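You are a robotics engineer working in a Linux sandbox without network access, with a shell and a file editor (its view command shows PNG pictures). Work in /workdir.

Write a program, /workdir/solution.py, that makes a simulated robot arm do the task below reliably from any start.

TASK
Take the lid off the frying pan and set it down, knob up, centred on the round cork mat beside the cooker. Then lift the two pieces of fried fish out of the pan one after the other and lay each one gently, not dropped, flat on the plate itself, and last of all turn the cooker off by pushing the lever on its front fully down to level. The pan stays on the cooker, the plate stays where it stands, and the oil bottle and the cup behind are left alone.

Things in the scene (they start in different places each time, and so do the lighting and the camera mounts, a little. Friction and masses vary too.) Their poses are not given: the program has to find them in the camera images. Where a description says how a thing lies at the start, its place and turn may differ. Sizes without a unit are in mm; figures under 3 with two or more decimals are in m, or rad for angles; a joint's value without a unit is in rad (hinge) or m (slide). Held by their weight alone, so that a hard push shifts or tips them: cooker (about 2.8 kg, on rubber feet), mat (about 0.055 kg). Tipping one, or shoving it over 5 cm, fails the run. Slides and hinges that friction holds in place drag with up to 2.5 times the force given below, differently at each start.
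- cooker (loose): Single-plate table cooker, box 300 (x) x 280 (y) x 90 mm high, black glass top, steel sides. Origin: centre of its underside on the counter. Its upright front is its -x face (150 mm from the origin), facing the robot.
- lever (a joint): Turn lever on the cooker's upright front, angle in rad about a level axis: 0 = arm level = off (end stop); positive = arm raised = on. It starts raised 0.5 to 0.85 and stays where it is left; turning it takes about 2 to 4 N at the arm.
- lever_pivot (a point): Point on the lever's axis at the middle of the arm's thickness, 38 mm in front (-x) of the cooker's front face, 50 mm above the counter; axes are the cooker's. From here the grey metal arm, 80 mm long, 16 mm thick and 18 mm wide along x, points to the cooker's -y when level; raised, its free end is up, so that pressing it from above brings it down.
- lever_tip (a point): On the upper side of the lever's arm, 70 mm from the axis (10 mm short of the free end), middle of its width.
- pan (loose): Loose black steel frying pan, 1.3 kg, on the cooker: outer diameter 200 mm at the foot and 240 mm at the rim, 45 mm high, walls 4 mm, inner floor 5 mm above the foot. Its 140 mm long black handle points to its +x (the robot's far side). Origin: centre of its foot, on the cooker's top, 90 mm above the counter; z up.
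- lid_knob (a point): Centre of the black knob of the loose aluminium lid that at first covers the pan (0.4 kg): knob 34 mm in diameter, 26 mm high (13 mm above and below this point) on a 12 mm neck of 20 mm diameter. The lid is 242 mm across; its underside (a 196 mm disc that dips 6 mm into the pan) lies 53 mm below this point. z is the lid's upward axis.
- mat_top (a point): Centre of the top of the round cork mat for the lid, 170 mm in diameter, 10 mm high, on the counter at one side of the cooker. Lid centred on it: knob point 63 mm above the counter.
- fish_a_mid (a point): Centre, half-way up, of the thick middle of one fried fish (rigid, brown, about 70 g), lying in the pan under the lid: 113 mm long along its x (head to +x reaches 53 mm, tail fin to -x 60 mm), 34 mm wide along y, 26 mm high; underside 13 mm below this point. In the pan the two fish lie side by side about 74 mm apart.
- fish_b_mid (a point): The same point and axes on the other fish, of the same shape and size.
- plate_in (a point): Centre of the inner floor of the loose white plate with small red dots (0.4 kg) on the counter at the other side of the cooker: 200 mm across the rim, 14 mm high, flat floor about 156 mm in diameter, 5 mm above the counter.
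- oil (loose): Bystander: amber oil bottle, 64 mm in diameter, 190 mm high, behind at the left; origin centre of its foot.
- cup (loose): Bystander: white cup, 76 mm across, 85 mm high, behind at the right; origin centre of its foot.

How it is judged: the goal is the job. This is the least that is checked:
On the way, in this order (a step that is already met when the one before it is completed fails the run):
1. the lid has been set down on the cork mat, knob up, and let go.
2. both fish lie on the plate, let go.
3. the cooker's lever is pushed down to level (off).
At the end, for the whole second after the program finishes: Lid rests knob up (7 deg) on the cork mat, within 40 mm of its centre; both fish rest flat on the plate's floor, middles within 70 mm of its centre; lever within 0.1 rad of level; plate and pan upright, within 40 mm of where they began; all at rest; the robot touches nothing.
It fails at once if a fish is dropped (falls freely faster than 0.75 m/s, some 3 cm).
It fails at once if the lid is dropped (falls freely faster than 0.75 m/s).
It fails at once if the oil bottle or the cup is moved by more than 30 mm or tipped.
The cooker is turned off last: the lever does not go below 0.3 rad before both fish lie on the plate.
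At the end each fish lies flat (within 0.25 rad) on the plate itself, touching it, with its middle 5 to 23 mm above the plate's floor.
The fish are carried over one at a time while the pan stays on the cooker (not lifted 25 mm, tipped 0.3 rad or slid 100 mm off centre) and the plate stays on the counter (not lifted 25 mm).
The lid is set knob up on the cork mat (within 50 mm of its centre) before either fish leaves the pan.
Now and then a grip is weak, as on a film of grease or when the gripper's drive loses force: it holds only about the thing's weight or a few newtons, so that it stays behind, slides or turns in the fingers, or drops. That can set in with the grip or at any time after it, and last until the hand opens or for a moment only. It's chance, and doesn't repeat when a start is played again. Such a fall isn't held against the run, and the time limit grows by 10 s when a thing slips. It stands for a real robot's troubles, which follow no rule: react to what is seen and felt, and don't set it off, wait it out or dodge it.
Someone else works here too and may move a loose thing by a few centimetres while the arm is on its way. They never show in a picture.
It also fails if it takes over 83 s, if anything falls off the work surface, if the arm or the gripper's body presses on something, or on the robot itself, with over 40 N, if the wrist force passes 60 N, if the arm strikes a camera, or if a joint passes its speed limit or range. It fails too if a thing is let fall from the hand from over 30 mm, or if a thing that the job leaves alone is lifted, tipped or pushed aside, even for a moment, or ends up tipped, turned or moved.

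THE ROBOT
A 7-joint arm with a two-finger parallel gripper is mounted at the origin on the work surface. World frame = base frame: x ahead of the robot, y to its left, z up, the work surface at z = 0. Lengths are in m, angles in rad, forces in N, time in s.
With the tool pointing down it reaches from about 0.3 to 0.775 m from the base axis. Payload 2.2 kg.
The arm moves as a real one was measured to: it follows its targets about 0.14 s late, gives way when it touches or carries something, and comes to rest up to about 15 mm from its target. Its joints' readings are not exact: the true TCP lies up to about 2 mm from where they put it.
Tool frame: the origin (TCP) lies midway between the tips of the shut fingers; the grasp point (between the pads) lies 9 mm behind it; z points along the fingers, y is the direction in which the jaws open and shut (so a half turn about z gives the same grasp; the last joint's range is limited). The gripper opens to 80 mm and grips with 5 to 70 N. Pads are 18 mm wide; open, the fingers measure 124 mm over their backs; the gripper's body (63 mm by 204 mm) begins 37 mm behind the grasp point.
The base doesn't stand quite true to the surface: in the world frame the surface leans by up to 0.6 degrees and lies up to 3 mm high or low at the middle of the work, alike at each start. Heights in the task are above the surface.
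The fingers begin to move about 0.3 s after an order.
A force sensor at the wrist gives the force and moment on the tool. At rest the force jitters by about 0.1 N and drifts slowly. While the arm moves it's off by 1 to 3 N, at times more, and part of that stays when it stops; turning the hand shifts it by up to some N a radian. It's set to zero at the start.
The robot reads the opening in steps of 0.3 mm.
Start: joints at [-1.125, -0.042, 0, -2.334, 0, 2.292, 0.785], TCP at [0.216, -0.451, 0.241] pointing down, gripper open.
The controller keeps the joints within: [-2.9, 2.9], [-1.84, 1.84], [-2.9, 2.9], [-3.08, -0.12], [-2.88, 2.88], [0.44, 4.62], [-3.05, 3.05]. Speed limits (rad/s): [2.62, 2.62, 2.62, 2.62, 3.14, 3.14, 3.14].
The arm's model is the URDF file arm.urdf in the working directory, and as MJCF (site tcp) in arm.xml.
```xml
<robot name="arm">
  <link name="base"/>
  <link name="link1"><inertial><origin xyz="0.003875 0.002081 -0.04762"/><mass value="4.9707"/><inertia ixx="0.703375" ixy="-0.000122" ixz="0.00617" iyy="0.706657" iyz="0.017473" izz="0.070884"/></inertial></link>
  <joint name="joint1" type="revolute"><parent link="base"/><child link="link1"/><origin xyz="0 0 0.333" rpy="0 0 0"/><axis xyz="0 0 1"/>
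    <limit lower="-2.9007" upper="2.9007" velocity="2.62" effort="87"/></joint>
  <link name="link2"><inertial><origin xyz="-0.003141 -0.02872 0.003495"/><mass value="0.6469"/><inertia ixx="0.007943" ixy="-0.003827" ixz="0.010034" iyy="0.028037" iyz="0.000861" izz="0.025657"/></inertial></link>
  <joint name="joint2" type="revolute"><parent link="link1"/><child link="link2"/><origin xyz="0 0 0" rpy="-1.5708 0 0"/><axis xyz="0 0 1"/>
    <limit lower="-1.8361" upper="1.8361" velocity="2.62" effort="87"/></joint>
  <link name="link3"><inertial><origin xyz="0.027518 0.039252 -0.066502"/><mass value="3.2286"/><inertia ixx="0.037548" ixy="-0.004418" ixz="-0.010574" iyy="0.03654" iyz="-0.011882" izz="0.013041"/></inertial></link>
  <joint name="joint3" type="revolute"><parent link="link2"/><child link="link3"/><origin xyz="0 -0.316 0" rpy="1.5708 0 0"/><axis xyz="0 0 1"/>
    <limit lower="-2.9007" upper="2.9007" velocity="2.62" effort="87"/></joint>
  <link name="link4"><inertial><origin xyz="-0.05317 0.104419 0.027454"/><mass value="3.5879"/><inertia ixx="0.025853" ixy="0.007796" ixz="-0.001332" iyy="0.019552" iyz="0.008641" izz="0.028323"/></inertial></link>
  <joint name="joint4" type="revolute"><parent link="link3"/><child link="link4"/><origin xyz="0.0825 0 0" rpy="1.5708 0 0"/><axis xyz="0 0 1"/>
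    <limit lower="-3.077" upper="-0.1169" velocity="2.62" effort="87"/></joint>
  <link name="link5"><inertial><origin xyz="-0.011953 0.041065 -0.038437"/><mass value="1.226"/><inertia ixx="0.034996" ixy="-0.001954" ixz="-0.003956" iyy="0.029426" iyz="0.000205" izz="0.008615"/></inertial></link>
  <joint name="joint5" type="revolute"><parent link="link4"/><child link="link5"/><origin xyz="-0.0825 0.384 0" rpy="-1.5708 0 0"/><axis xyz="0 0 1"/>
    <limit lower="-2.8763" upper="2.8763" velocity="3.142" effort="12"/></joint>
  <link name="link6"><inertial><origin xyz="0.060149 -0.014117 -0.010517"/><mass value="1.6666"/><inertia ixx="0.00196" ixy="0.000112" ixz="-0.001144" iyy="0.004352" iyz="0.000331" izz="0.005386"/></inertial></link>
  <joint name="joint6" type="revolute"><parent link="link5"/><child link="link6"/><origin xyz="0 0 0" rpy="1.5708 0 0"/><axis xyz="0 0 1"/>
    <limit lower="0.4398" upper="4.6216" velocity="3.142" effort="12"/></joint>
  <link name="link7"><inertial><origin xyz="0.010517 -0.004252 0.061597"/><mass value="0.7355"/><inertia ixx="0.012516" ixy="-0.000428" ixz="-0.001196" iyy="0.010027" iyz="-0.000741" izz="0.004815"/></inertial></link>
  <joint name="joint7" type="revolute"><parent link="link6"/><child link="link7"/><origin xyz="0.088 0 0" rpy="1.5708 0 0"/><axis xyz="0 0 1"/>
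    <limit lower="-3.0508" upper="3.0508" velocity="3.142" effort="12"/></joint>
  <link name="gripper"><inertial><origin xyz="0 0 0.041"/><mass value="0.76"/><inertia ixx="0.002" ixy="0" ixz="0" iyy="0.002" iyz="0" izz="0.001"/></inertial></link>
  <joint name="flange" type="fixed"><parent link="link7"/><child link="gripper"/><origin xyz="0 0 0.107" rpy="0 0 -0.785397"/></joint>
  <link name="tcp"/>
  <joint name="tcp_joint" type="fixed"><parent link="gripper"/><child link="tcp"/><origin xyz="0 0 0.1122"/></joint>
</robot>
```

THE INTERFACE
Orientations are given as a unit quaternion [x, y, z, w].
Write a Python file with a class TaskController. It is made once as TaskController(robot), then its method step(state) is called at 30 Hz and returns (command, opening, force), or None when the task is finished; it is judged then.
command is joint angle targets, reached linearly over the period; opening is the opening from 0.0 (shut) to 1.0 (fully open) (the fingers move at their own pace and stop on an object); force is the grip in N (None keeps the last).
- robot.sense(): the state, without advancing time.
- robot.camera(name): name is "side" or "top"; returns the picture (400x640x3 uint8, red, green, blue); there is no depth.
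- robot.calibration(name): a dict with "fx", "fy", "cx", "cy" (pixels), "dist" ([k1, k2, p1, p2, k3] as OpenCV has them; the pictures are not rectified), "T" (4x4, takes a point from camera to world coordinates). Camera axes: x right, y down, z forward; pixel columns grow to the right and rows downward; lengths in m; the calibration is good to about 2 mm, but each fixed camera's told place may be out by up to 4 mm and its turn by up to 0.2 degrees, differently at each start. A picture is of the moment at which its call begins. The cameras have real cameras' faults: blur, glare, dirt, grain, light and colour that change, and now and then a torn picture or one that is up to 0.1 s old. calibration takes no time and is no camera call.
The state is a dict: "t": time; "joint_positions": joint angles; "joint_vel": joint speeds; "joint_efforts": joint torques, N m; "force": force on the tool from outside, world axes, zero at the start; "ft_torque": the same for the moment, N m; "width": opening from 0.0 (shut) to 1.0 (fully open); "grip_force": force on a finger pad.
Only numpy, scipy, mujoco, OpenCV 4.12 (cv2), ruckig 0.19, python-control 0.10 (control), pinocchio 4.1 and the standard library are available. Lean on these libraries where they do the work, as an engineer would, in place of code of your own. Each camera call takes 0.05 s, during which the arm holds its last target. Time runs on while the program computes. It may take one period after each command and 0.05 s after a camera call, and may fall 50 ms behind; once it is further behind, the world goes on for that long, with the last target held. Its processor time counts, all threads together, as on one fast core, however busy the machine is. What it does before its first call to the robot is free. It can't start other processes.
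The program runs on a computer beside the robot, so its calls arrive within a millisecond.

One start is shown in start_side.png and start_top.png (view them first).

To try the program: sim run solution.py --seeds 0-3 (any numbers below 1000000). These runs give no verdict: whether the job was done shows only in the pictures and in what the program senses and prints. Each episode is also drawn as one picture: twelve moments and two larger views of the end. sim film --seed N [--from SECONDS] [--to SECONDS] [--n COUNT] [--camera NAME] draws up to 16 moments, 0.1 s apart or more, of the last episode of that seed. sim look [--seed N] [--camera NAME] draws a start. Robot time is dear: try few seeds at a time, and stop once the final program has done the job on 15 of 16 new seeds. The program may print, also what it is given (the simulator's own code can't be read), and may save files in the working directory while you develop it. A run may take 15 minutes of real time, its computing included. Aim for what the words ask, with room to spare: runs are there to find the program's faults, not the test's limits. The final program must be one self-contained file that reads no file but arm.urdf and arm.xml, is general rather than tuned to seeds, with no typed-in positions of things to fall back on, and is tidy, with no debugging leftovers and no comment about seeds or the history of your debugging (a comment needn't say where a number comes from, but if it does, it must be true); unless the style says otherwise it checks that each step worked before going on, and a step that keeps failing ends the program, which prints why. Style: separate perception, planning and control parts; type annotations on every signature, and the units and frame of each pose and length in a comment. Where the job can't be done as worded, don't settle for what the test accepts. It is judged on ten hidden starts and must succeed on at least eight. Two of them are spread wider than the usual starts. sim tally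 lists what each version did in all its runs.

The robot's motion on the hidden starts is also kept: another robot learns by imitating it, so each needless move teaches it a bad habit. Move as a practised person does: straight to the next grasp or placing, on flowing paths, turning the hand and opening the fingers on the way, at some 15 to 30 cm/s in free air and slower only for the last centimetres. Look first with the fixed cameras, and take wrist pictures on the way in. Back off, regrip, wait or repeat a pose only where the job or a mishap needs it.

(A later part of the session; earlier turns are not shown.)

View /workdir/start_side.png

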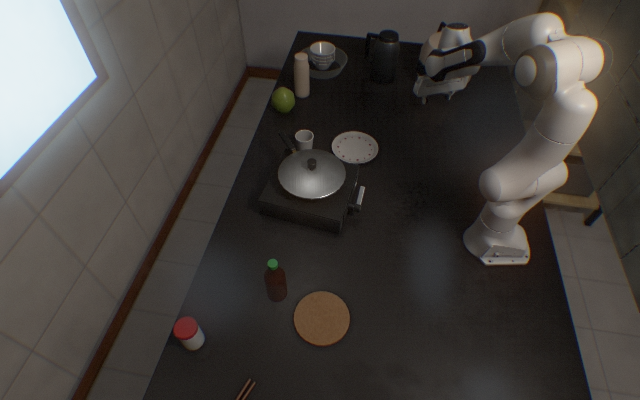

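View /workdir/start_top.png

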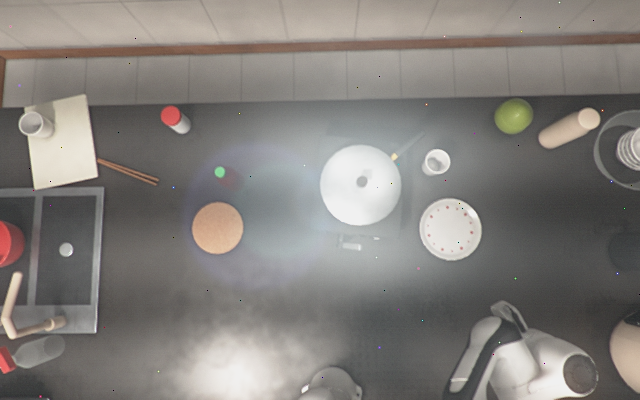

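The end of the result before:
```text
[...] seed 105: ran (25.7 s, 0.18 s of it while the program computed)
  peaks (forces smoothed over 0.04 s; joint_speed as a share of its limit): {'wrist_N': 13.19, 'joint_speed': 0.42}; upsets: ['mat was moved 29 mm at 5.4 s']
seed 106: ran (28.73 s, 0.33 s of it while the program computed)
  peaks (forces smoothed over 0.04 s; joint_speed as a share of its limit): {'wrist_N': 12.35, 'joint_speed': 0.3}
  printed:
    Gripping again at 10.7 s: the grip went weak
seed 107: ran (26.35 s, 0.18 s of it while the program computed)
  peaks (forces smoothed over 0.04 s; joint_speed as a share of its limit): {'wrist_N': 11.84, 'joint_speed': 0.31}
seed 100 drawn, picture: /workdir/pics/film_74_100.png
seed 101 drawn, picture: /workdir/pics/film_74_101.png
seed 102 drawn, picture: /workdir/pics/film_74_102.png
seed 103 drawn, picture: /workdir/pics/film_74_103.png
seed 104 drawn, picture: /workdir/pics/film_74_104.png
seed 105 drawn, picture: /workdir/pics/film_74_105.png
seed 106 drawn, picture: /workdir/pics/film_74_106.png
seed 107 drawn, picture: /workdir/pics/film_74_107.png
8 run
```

```bash
cd /workdir && cat dev/weak.py; python dev/weak.py | tail -30; python - <<'EOF'
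import pickle,numpy as np
d=pickle.load(open('data/run74975.pkl','rb'))
for st,c,r,due in d['log']:
    if 15.6<st['t']<18.9 or 9.2<st['t']<10.6: print('%.2f w %.1f g %.1f fz %.1f refz %.3f'%(st['t'],st['width']*80,st['grip_force'],st['force'][2],r[2]),c[1:])
EOF
python - <<'EOF'
import cv2,numpy as np
ims=[cv2.imread(f'/workdir/pics/film_74_{s}.png')[675:] for s in range(100,108)]
cv2.imwrite('/workdir/pics/e1.png',np.vstack(ims[:4]));cv2.imwrite('/workdir/pics/e2.png',np.vstack(ims[4:]))
EOF
```

View /workdir/pics/e1.png

View /workdir/pics/e2.png

```text
import glob,pickle,os,numpy as np
for f in sorted(glob.glob('data/run*.pkl'),key=os.path.getmtime):
    try: L=pickle.load(open(f,'rb'))['log']
    except: continue
    w=[(round(s['t'],2),round(s['grip_force'],1)) for i,(s,c,*_) in enumerate(L) if i>8 and c and c[1]==0 and .3<s['width']<.46 and abs(s['width']-L[i-3][0]['width'])<.01 and s['grip_force']<.6*c[2]]
    print(f,len(w),w[:3],w[-1:])
data/run47648.pkl 0 [] []
data/run36958.pkl 0 [] []
data/run85906.pkl 0 [] []
data/run6818.pkl 0 [] []
data/run3398.pkl 0 [] []
data/run8229.pkl 0 [] []
data/run76954.pkl 0 [] []
data/run85094.pkl 0 [] []
data/run75901.pkl 0 [] []
data/run70678.pkl 0 [] []
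data/run74655.pkl 0 [] []
data/run78872.pkl 0 [] []
data/run4962.pkl 6 [(10.44, 9.3), (10.47, 7.7), (10.51, 7.4)] [(10.61, 7.3)]
data/run77138.pkl 0 [] []
data/run78685.pkl 0 [] []
data/run84342.pkl 0 [] []
data/run12702.pkl 0 [] []
data/run23661.pkl 0 [] []
data/run74975.pkl 2 [(16.68, 9.2), (16.72, 6.5)] [(16.72, 6.5)]
9.22 w 55.9 g 0.0 fz -1.1 refz 0.104 (0.0, 20.0)
9.25 w 55.9 g 0.0 fz -0.8 refz 0.103 (0.0, 20.0)
9.28 w 55.9 g 0.0 fz -0.9 refz 0.102 (0.0, 20.0)
9.32 w 55.9 g 0.0 fz -0.8 refz 0.102 (0.0, 20.0)
9.35 w 55.9 g 0.0 fz -0.1 refz 0.101 (0.0, 20.0)
9.38 w 55.9 g 0.0 fz -0.5 refz 0.101 (0.0, 20.0)
9.42 w 55.9 g 0.0 fz -0.3 refz 0.101 (0.0, 20.0)
9.45 w 55.9 g 0.0 fz -0.2 refz 0.101 (0.0, 20.0)
9.48 w 55.0 g 0.0 fz -0.0 refz 0.101 (0.0, 20.0)
9.52 w 52.4 g 0.0 fz -0.3 refz 0.101 (0.0, 20.0)
9.55 w 49.9 g 0.0 fz -0.0 refz 0.101 (0.0, 20.0)
9.58 w 46.8 g 0.0 fz -0.2 refz 0.101 (0.0, 20.0)
9.62 w 43.7 g 0.0 fz -0.1 refz 0.101 (0.0, 20.0)
9.65 w 40.2 g 0.0 fz -0.4 refz 0.101 (0.0, 20.0)
9.68 w 37.1 g 0.0 fz -0.3 refz 0.101 (0.0, 20.0)
9.72 w 33.9 g 2.6 fz -0.3 refz 0.101 (0.0, 20.0)
9.75 w 33.6 g 20.0 fz 0.6 refz 0.101 (0.0, 20.0)
9.78 w 33.6 g 20.0 fz 0.2 refz 0.101 (0.0, 20.0)
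9.82 w 33.6 g 20.0 fz 0.1 refz 0.101 (0.0, 20.0)
9.85 w 33.6 g 20.0 fz 0.1 refz 0.102 (0.0, 20.0)
9.88 w 33.6 g 20.0 fz -0.8 refz 0.103 (0.0, 20.0)
9.92 w 33.6 g 20.0 fz -1.4 refz 0.104 (0.0, 20.0)
9.95 w 33.6 g 20.0 fz -1.7 refz 0.106 (0.0, 20.0)
9.98 w 33.6 g 20.0 fz -2.9 refz 0.109 (0.0, 20.0)
10.02 w 33.6 g 20.0 fz -3.0 refz 0.113 (0.0, 20.0)
10.05 w 33.6 g 20.0 fz -3.0 refz 0.117 (0.0, 20.0)
10.08 w 33.6 g 20.0 fz -3.0 refz 0.122 (0.0, 20.0)
10.12 w 33.6 g 20.0 fz -2.6 refz 0.127 (0.0, 20.0)
10.15 w 33.6 g 20.0 fz -2.7 refz 0.133 (0.0, 20.0)
10.18 w 33.6 g 20.0 fz -2.5 refz 0.138 (0.0, 20.0)
10.22 w 33.6 g 20.0 fz -1.7 refz 0.144 (0.0, 20.0)
10.25 w 33.6 g 20.0 fz -1.1 refz 0.149 (0.0, 20.0)
10.28 w 33.6 g 20.0 fz -0.2 refz 0.154 (0.0, 20.0)
10.32 w 33.6 g 20.0 fz -0.1 refz 0.158 (0.0, 20.0)
10.35 w 33.6 g 20.0 fz -0.4 refz 0.161 (0.0, 20.0)
10.38 w 33.6 g 20.0 fz 0.1 refz 0.165 (0.0, 20.0)
10.42 w 33.6 g 20.0 fz -1.0 refz 0.167 (0.0, 20.0)
10.50 w 33.6 g 20.0 fz 0.6 refz 0.168 (0.0, 20.0)
10.53 w 33.6 g 20.0 fz 0.4 refz 0.168 (0.0, 20.0)
10.57 w 33.6 g 20.0 fz -0.5 refz 0.168 (0.0, 20.0)
15.63 w 48.0 g 0.0 fz 0.9 refz 0.178 (0.6, 20.0)
15.67 w 48.0 g 0.0 fz 0.8 refz 0.176 (0.6, 20.0)
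15.70 w 48.0 g 0.0 fz 0.5 refz 0.172 (0.6, 20.0)
15.73 w 48.0 g 0.0 fz 0.9 refz 0.168 (0.6, 20.0)
15.77 w 48.0 g 0.0 fz -0.2 refz 0.161 (0.6, 20.0)
15.80 w 48.0 g 0.0 fz -0.1 refz 0.153 (0.6, 20.0)
15.88 w 48.0 g 0.0 fz -0.9 refz 0.149 (0.6, 20.0)
15.92 w 48.0 g 0.0 fz -0.8 refz 0.145 (0.6, 20.0)
15.95 w 48.0 g 0.0 fz -0.7 refz 0.142 (0.6, 20.0)
15.98 w 48.0 g 0.0 fz -1.4 refz 0.140 (0.0, 20.0)
16.02 w 48.0 g 0.0 fz -1.6 refz 0.137 (0.0, 20.0)
16.05 w 48.0 g 0.0 fz -1.8 refz 0.136 (0.0, 20.0)
16.08 w 48.0 g 0.0 fz -2.2 refz 0.135 (0.0, 20.0)
16.12 w 48.0 g 0.0 fz -1.1 refz 0.134 (0.0, 20.0)
16.15 w 48.0 g 0.0 fz -0.7 refz 0.133 (0.0, 20.0)
16.18 w 48.0 g 0.0 fz -0.3 refz 0.133 (0.0, 20.0)
16.22 w 48.0 g 0.0 fz 0.1 refz 0.133 (0.0, 20.0)
16.25 w 48.0 g 0.0 fz 0.5 refz 0.132 (0.0, 20.0)
16.28 w 48.0 g 0.0 fz 0.2 refz 0.132 (0.0, 20.0)
16.32 w 46.8 g 0.0 fz 0.2 refz 0.132 (0.0, 20.0)
16.35 w 44.6 g 0.0 fz -0.0 refz 0.132 (0.0, 20.0)
16.38 w 41.8 g 0.0 fz -0.0 refz 0.132 (0.0, 20.0)
16.42 w 38.9 g 0.0 fz 0.2 refz 0.132 (0.0, 20.0)
16.45 w 35.5 g 0.0 fz 0.1 refz 0.132 (0.0, 20.0)
16.48 w 33.6 g 20.0 fz 0.1 refz 0.132 (0.0, 20.0)
16.52 w 33.6 g 20.0 fz -0.1 refz 0.132 (0.0, 20.0)
16.55 w 33.6 g 20.0 fz -0.0 refz 0.133 (0.0, 20.0)
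16.58 w 33.6 g 20.0 fz -0.1 refz 0.133 (0.0, 20.0)
16.62 w 33.6 g 20.0 fz 0.0 refz 0.133 (0.0, 20.0)
16.65 w 33.6 g 20.0 fz -0.1 refz 0.134 (0.0, 20.0)
16.68 w 33.6 g 9.2 fz -1.1 refz 0.136 (0.0, 20.0)
16.72 w 33.6 g 6.5 fz -1.2 refz 0.138 (0.0, 20.0)
16.75 w 33.6 g 5.9 fz -1.9 refz 0.138 (0.5450248447204968, 20.0)
16.78 w 33.6 g 5.8 fz -1.4 refz 0.138 (0.5450248447204968, 20.0)
16.82 w 33.6 g 5.8 fz 0.7 refz 0.138 (0.5450248447204968, 20.0)
16.85 w 33.6 g 5.8 fz -0.3 refz 0.138 (0.5450248447204968, 20.0)
16.88 w 33.6 g 5.8 fz -0.6 refz 0.137 (0.5450248447204968, 20.0)
16.92 w 33.6 g 5.8 fz 0.2 refz 0.137 (0.5450248447204968, 20.0)
16.95 w 33.6 g 5.8 fz 0.3 refz 0.137 (0.5450248447204968, 20.0)
16.98 w 33.6 g 5.8 fz 0.1 refz 0.136 (0.5450248447204968, 20.0)
17.02 w 33.6 g 5.8 fz 0.5 refz 0.136 (0.5450248447204968, 20.0)
17.05 w 33.6 g 5.8 fz 0.7 refz 0.135 (0.5450248447204968, 20.0)
17.08 w 34.9 g 0.0 fz 0.5 refz 0.135 (0.5450248447204968, 20.0)
17.12 w 37.1 g 0.0 fz 0.2 refz 0.134 (0.5450248447204968, 20.0)
17.15 w 39.9 g 0.0 fz -0.4 refz 0.134 (0.5450248447204968, 20.0)
17.18 w 41.8 g 0.0 fz -0.5 refz 0.133 (0.5450248447204968, 20.0)
17.22 w 42.7 g 0.0 fz -0.1 refz 0.133 (0.5450248447204968, 20.0)
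17.25 w 43.0 g 1.3 fz 1.4 refz 0.133 (0.5450248447204968, 20.0)
17.28 w 43.3 g 2.4 fz 4.0 refz 0.133 (0.0, 20.0)
17.32 w 43.3 g 1.9 fz 4.0 refz 0.133 (0.0, 20.0)
17.35 w 43.7 g 2.0 fz 4.3 refz 0.132 (0.0, 20.0)
17.38 w 43.7 g 2.0 fz 4.4 refz 0.132 (0.0, 20.0)
17.42 w 43.7 g 1.9 fz 4.2 refz 0.132 (0.0, 20.0)
17.45 w 43.7 g 1.7 fz 3.8 refz 0.132 (0.0, 20.0)
17.48 w 43.7 g 1.7 fz 3.9 refz 0.132 (0.0, 20.0)
17.52 w 43.7 g 1.8 fz 3.9 refz 0.132 (0.0, 20.0)
17.55 w 43.7 g 1.8 fz 4.1 refz 0.132 (0.0, 20.0)
17.58 w 43.7 g 1.8 fz 4.2 refz 0.132 (0.0, 20.0)
17.62 w 42.4 g 1.2 fz 2.9 refz 0.132 (0.0, 20.0)
17.65 w 40.2 g 0.6 fz 1.3 refz 0.132 (0.0, 20.0)
17.68 w 37.4 g 0.2 fz 0.5 refz 0.132 (0.0, 20.0)
17.72 w 34.5 g 0.3 fz -0.1 refz 0.132 (0.0, 20.0)
17.75 w 33.9 g 19.9 fz -0.2 refz 0.132 (0.0, 20.0)
17.78 w 33.9 g 19.9 fz -0.4 refz 0.132 (0.0, 20.0)
17.82 w 33.9 g 19.9 fz -0.1 refz 0.133 (0.0, 20.0)
17.85 w 33.9 g 19.9 fz -0.0 refz 0.133 (0.0, 20.0)
17.88 w 33.9 g 19.9 fz -0.5 refz 0.133 (0.0, 20.0)
17.92 w 33.9 g 19.9 fz -0.3 refz 0.134 (0.0, 20.0)
17.95 w 33.9 g 19.9 fz -0.9 refz 0.136 (0.0, 20.0)
17.98 w 33.9 g 19.9 fz -1.7 refz 0.138 (0.0, 20.0)
18.02 w 33.9 g 19.9 fz -1.8 refz 0.141 (0.0, 20.0)
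18.05 w 33.9 g 19.9 fz -2.4 refz 0.144 (0.0, 20.0)
18.08 w 33.9 g 19.9 fz -2.3 refz 0.148 (0.0, 20.0)
18.12 w 33.9 g 19.9 fz -2.4 refz 0.153 (0.0, 20.0)
18.15 w 33.9 g 19.9 fz -2.2 refz 0.158 (0.0, 20.0)
18.18 w 33.9 g 19.9 fz -1.9 refz 0.163 (0.0, 20.0)
18.22 w 33.9 g 19.9 fz -1.1 refz 0.167 (0.0, 20.0)
18.25 w 33.9 g 19.9 fz -1.2 refz 0.171 (0.0, 20.0)
18.28 w 33.9 g 19.9 fz -0.0 refz 0.174 (0.0, 20.0)
18.32 w 33.9 g 19.9 fz 1.5 refz 0.176 (0.0, 20.0)
18.35 w 33.9 g 19.9 fz 0.4 refz 0.178 (0.0, 20.0)
18.38 w 33.9 g 19.9 fz 0.9 refz 0.179 (0.0, 20.0)
18.42 w 33.9 g 19.9 fz 0.5 refz 0.180 (0.0, 20.0)
18.45 w 33.9 g 19.9 fz 0.6 refz 0.179 (0.0, 20.0)
18.48 w 33.9 g 19.9 fz 0.9 refz 0.178 (0.0, 20.0)
18.57 w 33.9 g 19.9 fz -0.2 refz 0.177 (0.0, 20.0)
18.60 w 33.9 g 19.9 fz -0.7 refz 0.175 (0.0, 20.0)
18.63 w 33.9 g 19.9 fz 0.1 refz 0.174 (0.0, 20.0)
18.67 w 33.9 g 19.9 fz -0.1 refz 0.172 (0.0, 20.0)
18.70 w 33.9 g 19.9 fz -1.9 refz 0.169 (0.0, 20.0)
18.73 w 33.9 g 19.9 fz -1.9 refz 0.167 (0.0, 20.0)
18.77 w 33.9 g 19.9 fz -1.2 refz 0.164 (0.0, 20.0)
18.80 w 33.9 g 19.9 fz -1.1 refz 0.161 (0.0, 20.0)
18.83 w 33.9 g 19.9 fz -0.2 refz 0.158 (0.0, 20.0)
18.87 w 33.9 g 19.9 fz -0.4 refz 0.155 (0.0, 20.0)
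```

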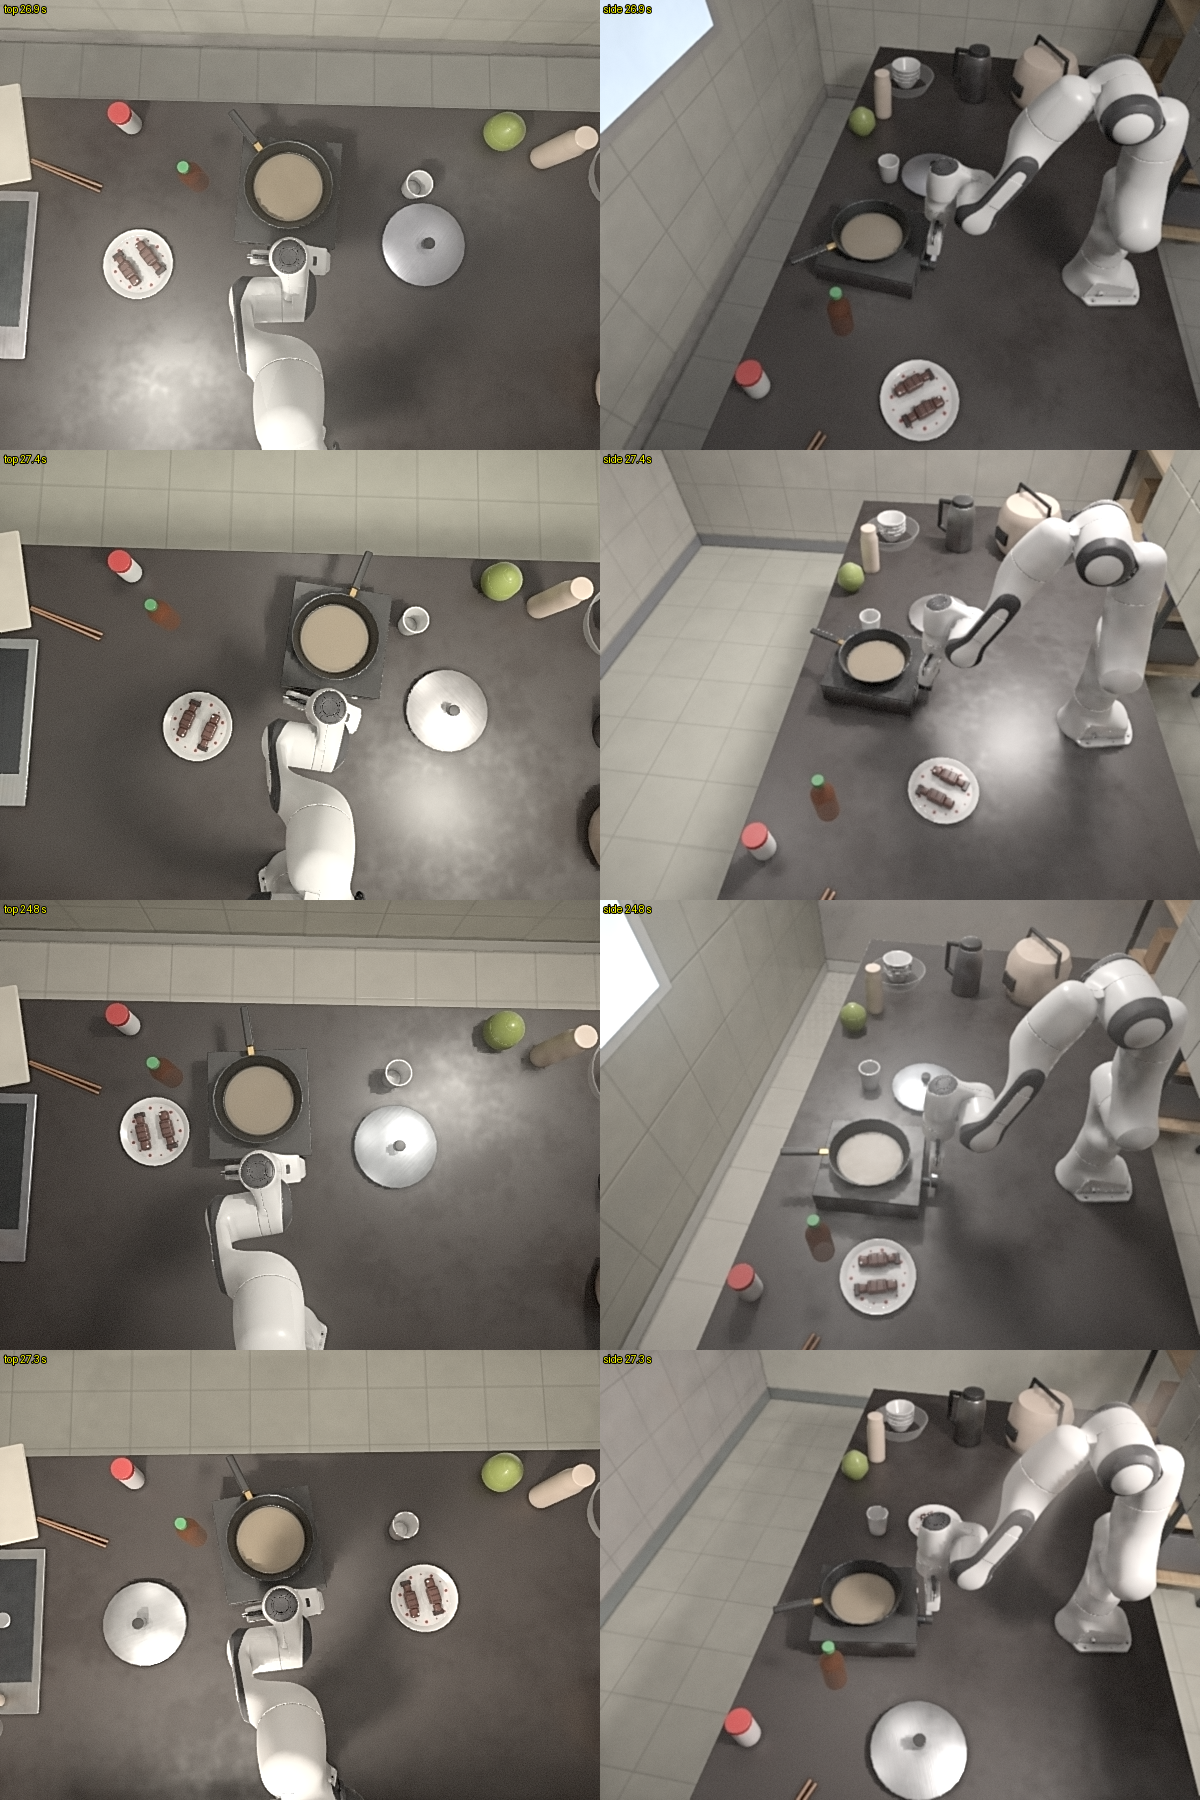

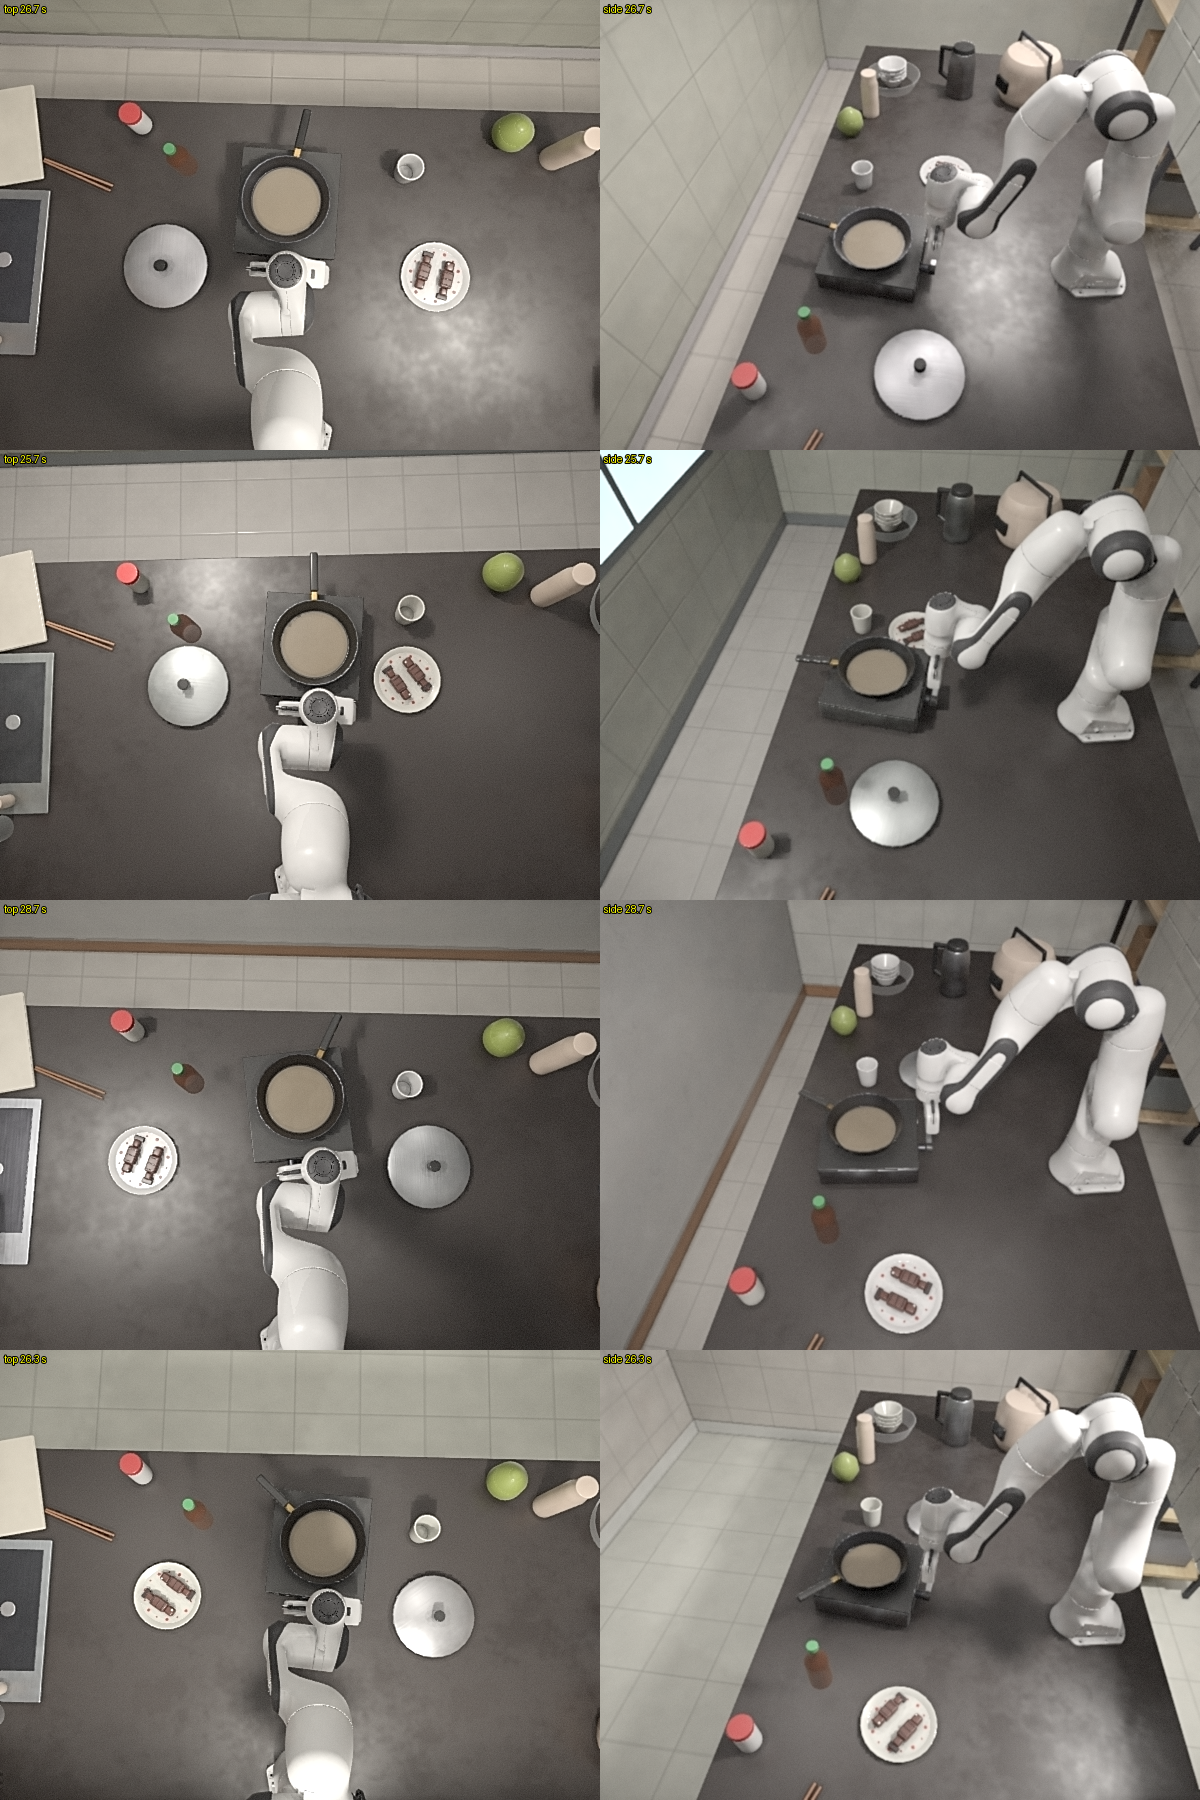

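```bash
cd /workdir && sim run solution.py --seeds 108-115 2>&1 | tail -60; python - <<'EOF'
import cv2,numpy as np,glob
ims=[cv2.imread(glob.glob(f'/workdir/pics/film_*_{s}.png')[0])[675:] for s in range(108,116)]
cv2.imwrite('/workdir/pics/e1.png',np.vstack(ims[:4]));cv2.imwrite('/workdir/pics/e2.png',np.vstack(ims[4:]))
EOF
```

View /workdir/pics/e1.png

View /workdir/pics/e2.png

```text
seed 108: ran (25.7 s, 0.17 s of it while the program computed)
  peaks (forces smoothed over 0.04 s; joint_speed as a share of its limit): {'wrist_N': 12.57, 'joint_speed': 0.41}; upsets: ['mat was moved 27 mm at 5.5 s']
seed 109: ran (25.56 s, 0.19 s of it while the program computed)
  peaks (forces smoothed over 0.04 s; joint_speed as a share of its limit): {'wrist_N': 11.74, 'joint_speed': 0.3}
seed 110: ran (25.22 s, 0.17 s of it while the program computed)
  peaks (forces smoothed over 0.04 s; joint_speed as a share of its limit): {'wrist_N': 11.05, 'joint_speed': 0.3}
seed 111: ran (25.26 s, 0.14 s of it while the program computed)
  peaks (forces smoothed over 0.04 s; joint_speed as a share of its limit): {'wrist_N': 13.94, 'joint_speed': 0.53}
seed 112: ran (26.52 s, 0.14 s of it while the program computed)
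  peaks (forces smoothed over 0.04 s; joint_speed as a share of its limit): {'wrist_N': 11.65, 'joint_speed': 0.3}
seed 113: ran (27.74 s, 0.23 s of it while the program computed)
  peaks (forces smoothed over 0.04 s; joint_speed as a share of its limit): {'wrist_N': 11.62, 'joint_speed': 0.32}
seed 114: ran (30.72 s, 0.07 s of it while the program computed)
  peaks (forces smoothed over 0.04 s; joint_speed as a share of its limit): {'wrist_N': 7.37, 'joint_speed': 0.25}
  printed:
    Gripping again at 18.4 s: the grip went weak
    Stopped at 29.1 s after 4 tries: the load does not come to rest where it should
seed 115: ran (25.06 s, 0.09 s of it while the program computed)
  peaks (forces smoothed over 0.04 s; joint_speed as a share of its limit): {'wrist_N': 12.84, 'joint_speed': 0.41}
seed 108 drawn, picture: /workdir/pics/film_82_108.png
seed 109 drawn, picture: /workdir/pics/film_82_109.png
seed 110 drawn, picture: /workdir/pics/film_82_110.png
seed 111 drawn, picture: /workdir/pics/film_82_111.png
seed 112 drawn, picture: /workdir/pics/film_82_112.png
seed 113 drawn, picture: /workdir/pics/film_82_113.png
seed 114 drawn, picture: /workdir/pics/film_82_114.png
seed 115 drawn, picture: /workdir/pics/film_82_115.png
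8 run
```

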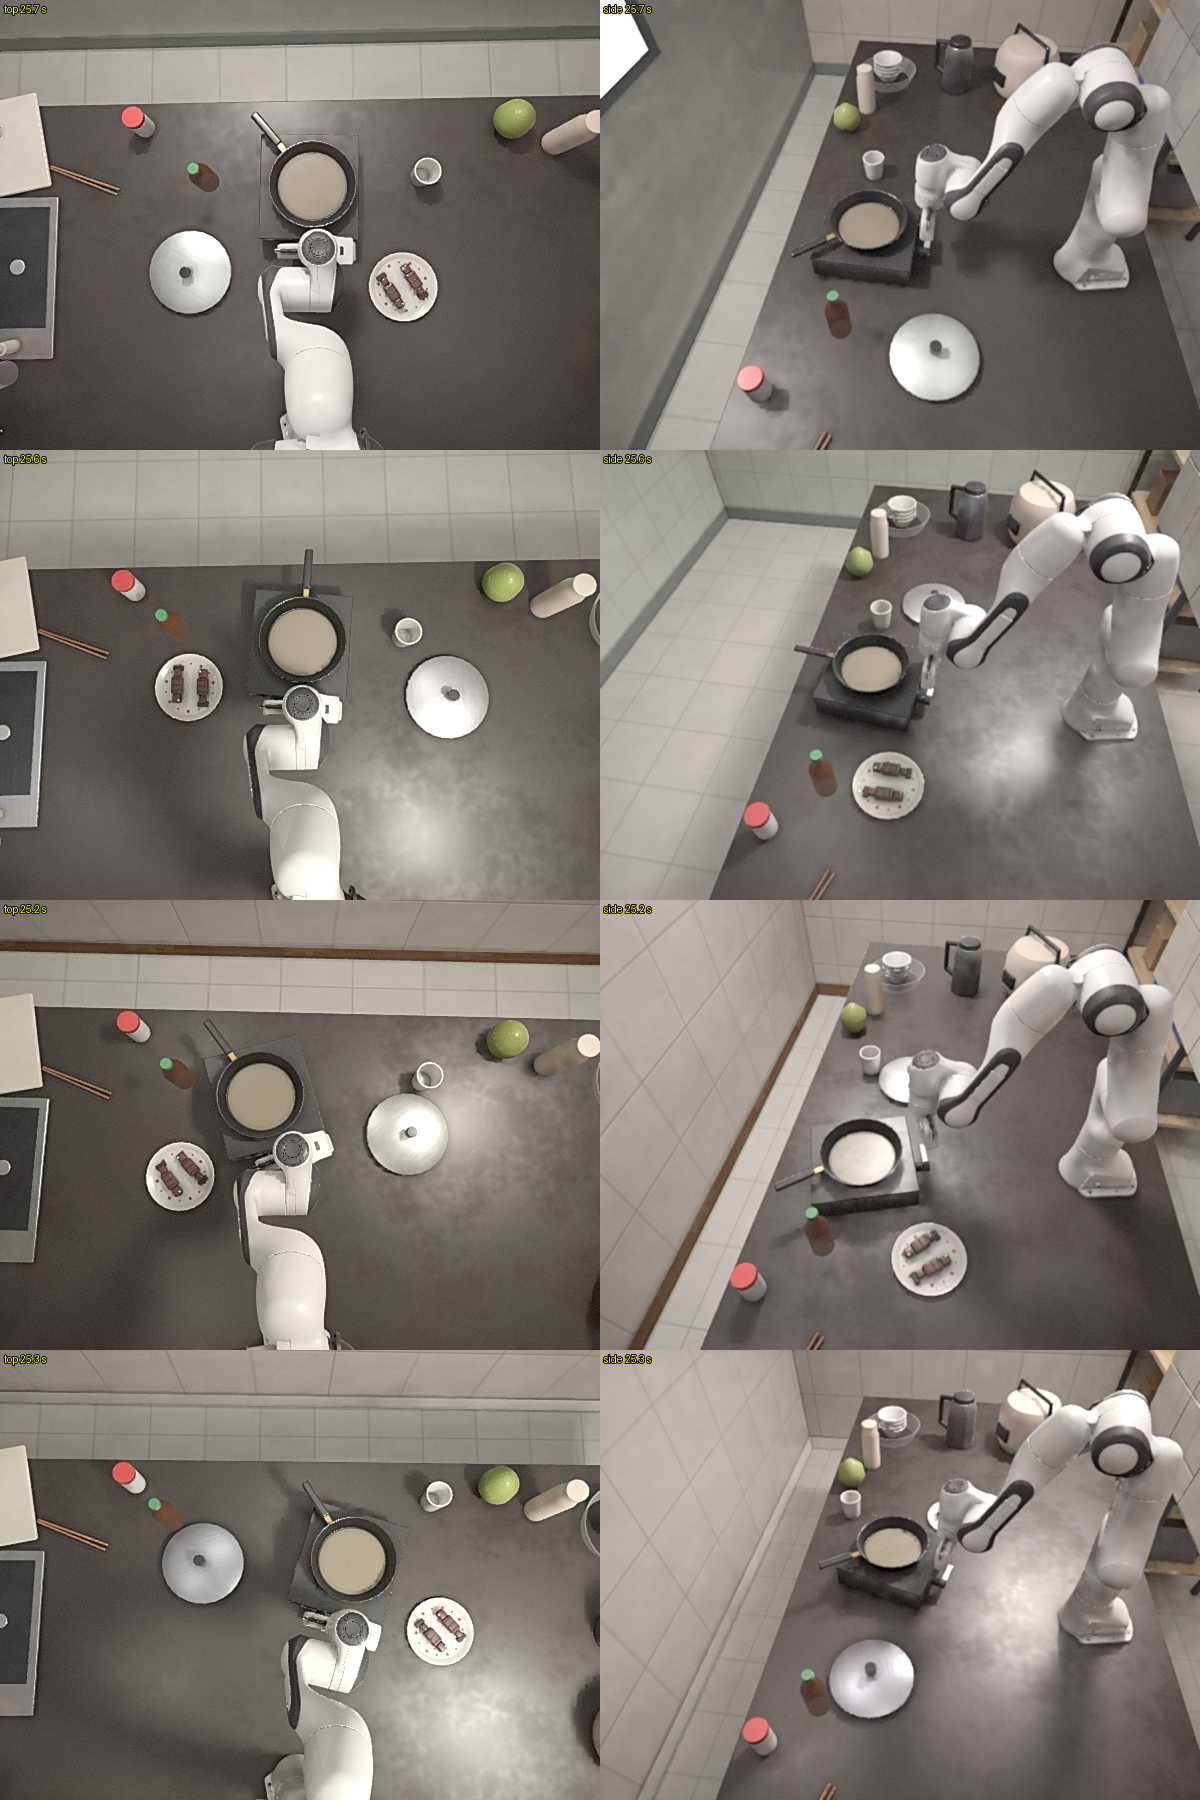

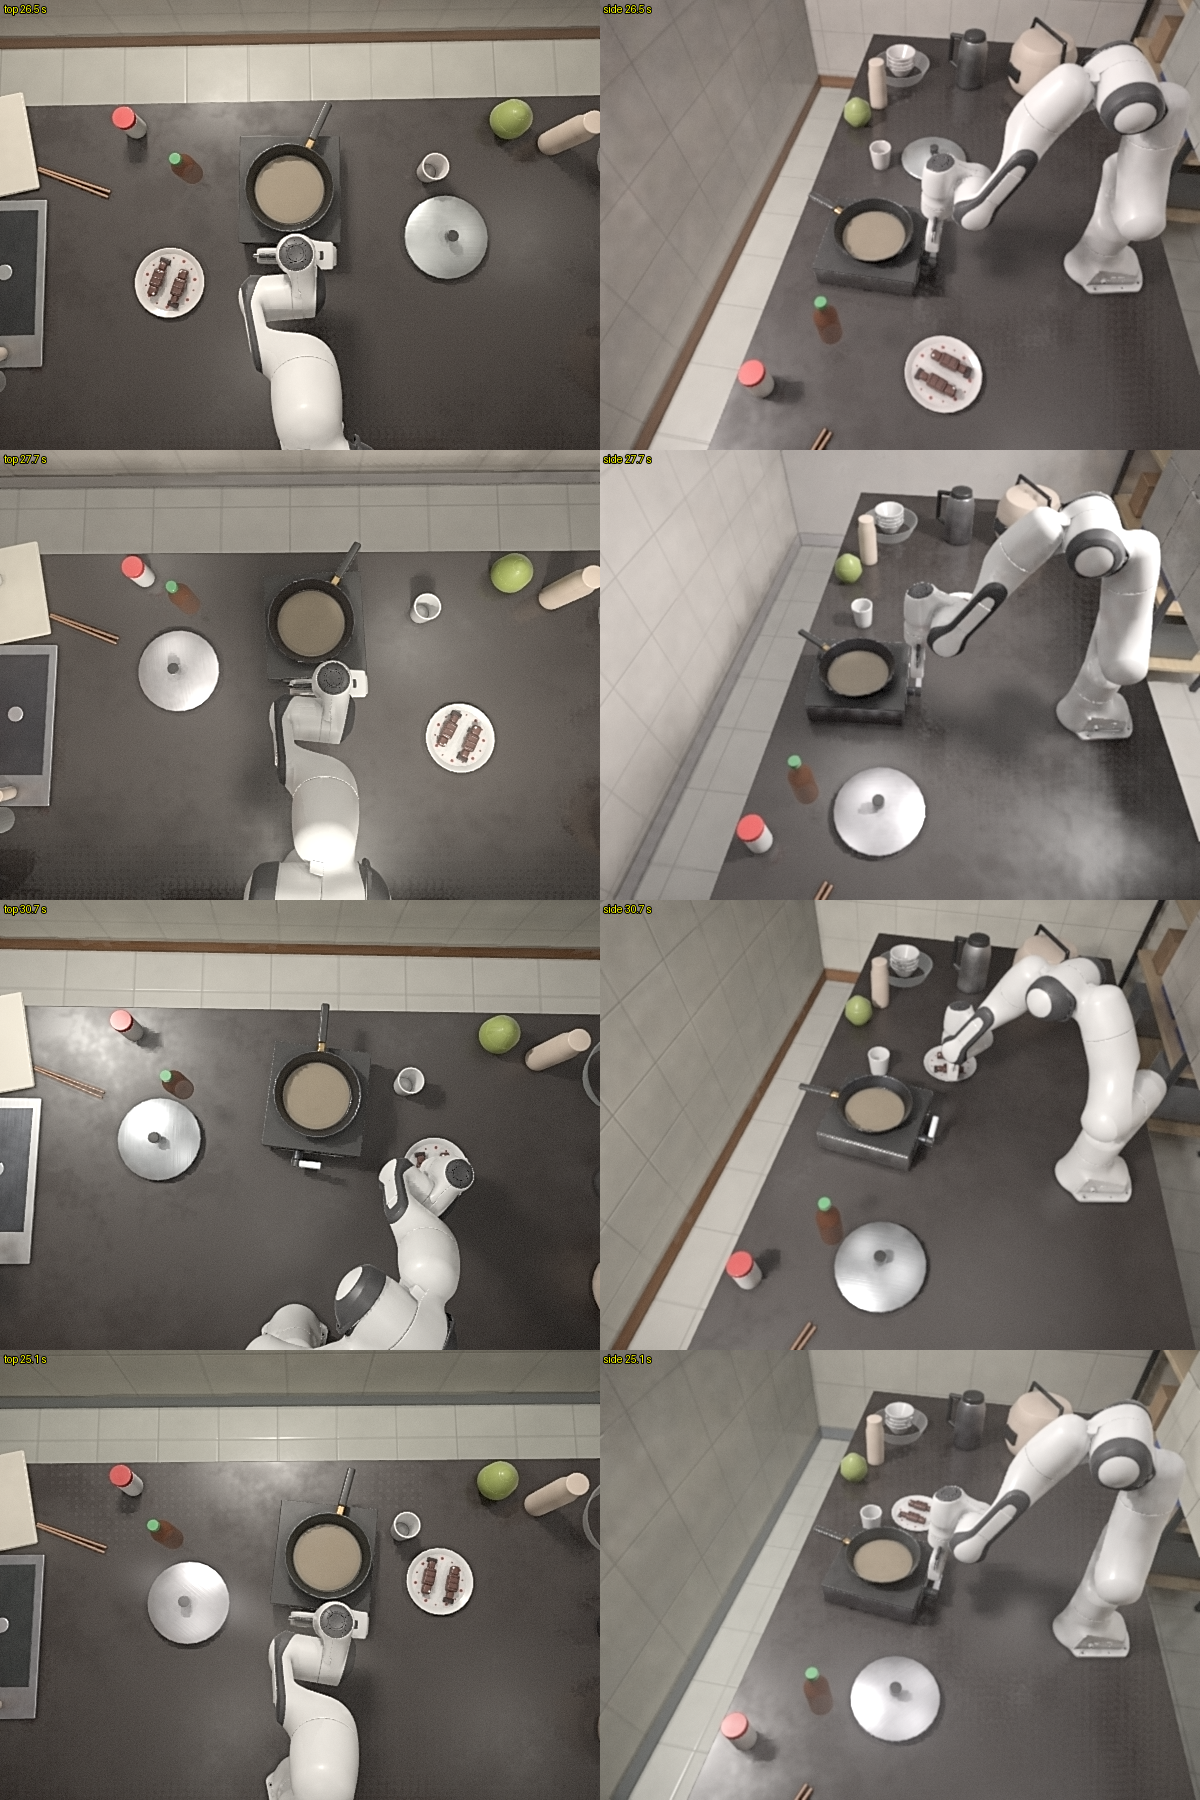

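```bash
cd /workdir && sim film --seed 114 --from 17.5 --to 29.5 --n 16 --camera side; sim tally | tail -3
```

```text
picture: /workdir/pics/part_1_114.png
version 12, dev/inj.py: 4 runs, on seeds 2-3,6,8; peak wrist force 14 N, highest fall 108 mm, largest shift of a thing to be left alone 0 mm
version 13, dev/inj.py: 2 runs, on seeds 1,3; peak wrist force 16 N, highest fall 10 mm, largest shift of a thing to be left alone 5 mm
version 14, solution.py as it stands: 16 runs, on seeds 100-115; peak wrist force 20 N, highest fall 2 mm, largest shift of a thing to be left alone 4 mm
```

View /workdir/pics/part_1_114.png

```bash
cd /workdir && sim run dev/logged.py --seeds 114 | tail
```

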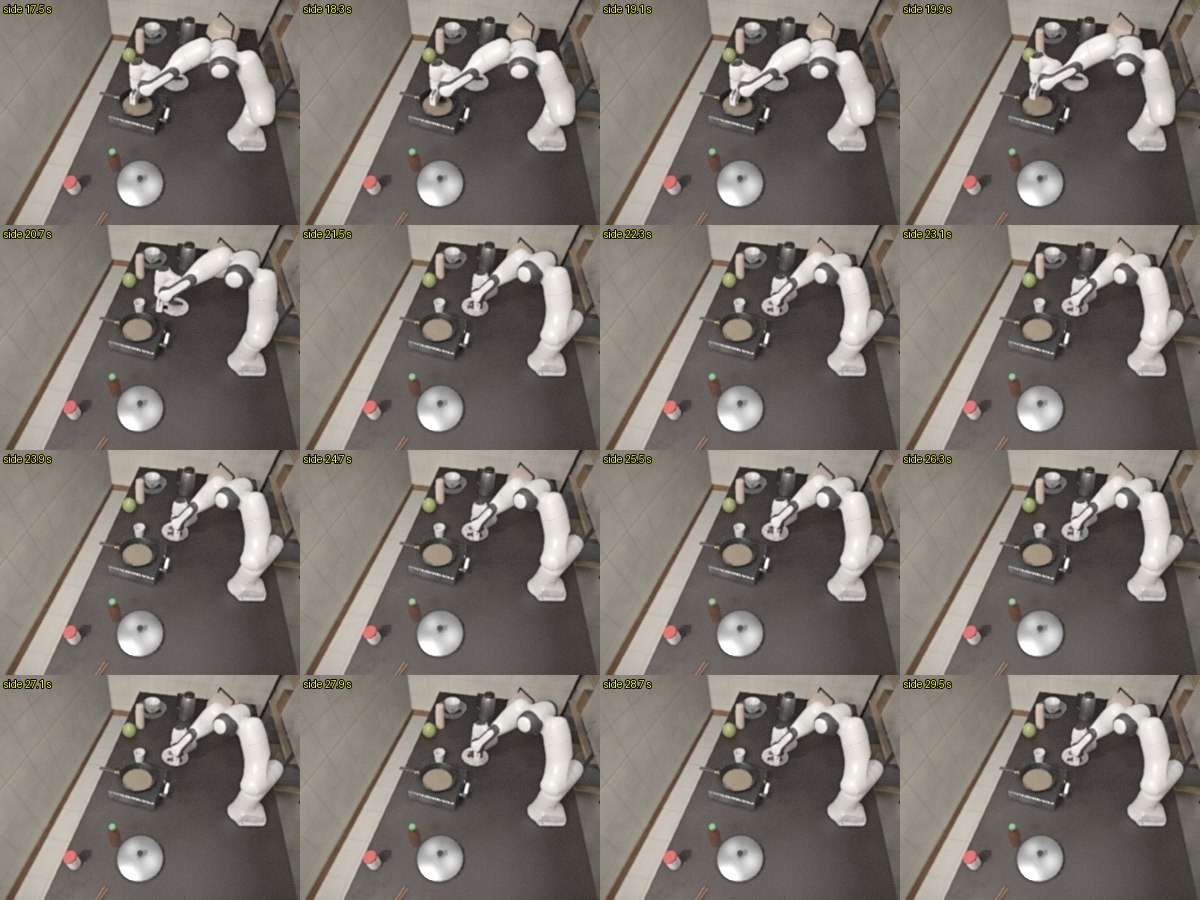

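```text
seed 114: ran (26.91 s, 0.09 s of it while the program computed)
  peaks (forces smoothed over 0.04 s; joint_speed as a share of its limit): {'wrist_N': 13.11, 'joint_speed': 0.26}
  printed:
    id 40981 t 25.5 lid-mat [-13.1   3. ] True fish [([-4.0, 39.0], True), ([5.0, -33.0], True)]
seed 114 drawn, picture: /workdir/pics/film_83_114.png
1 run
```

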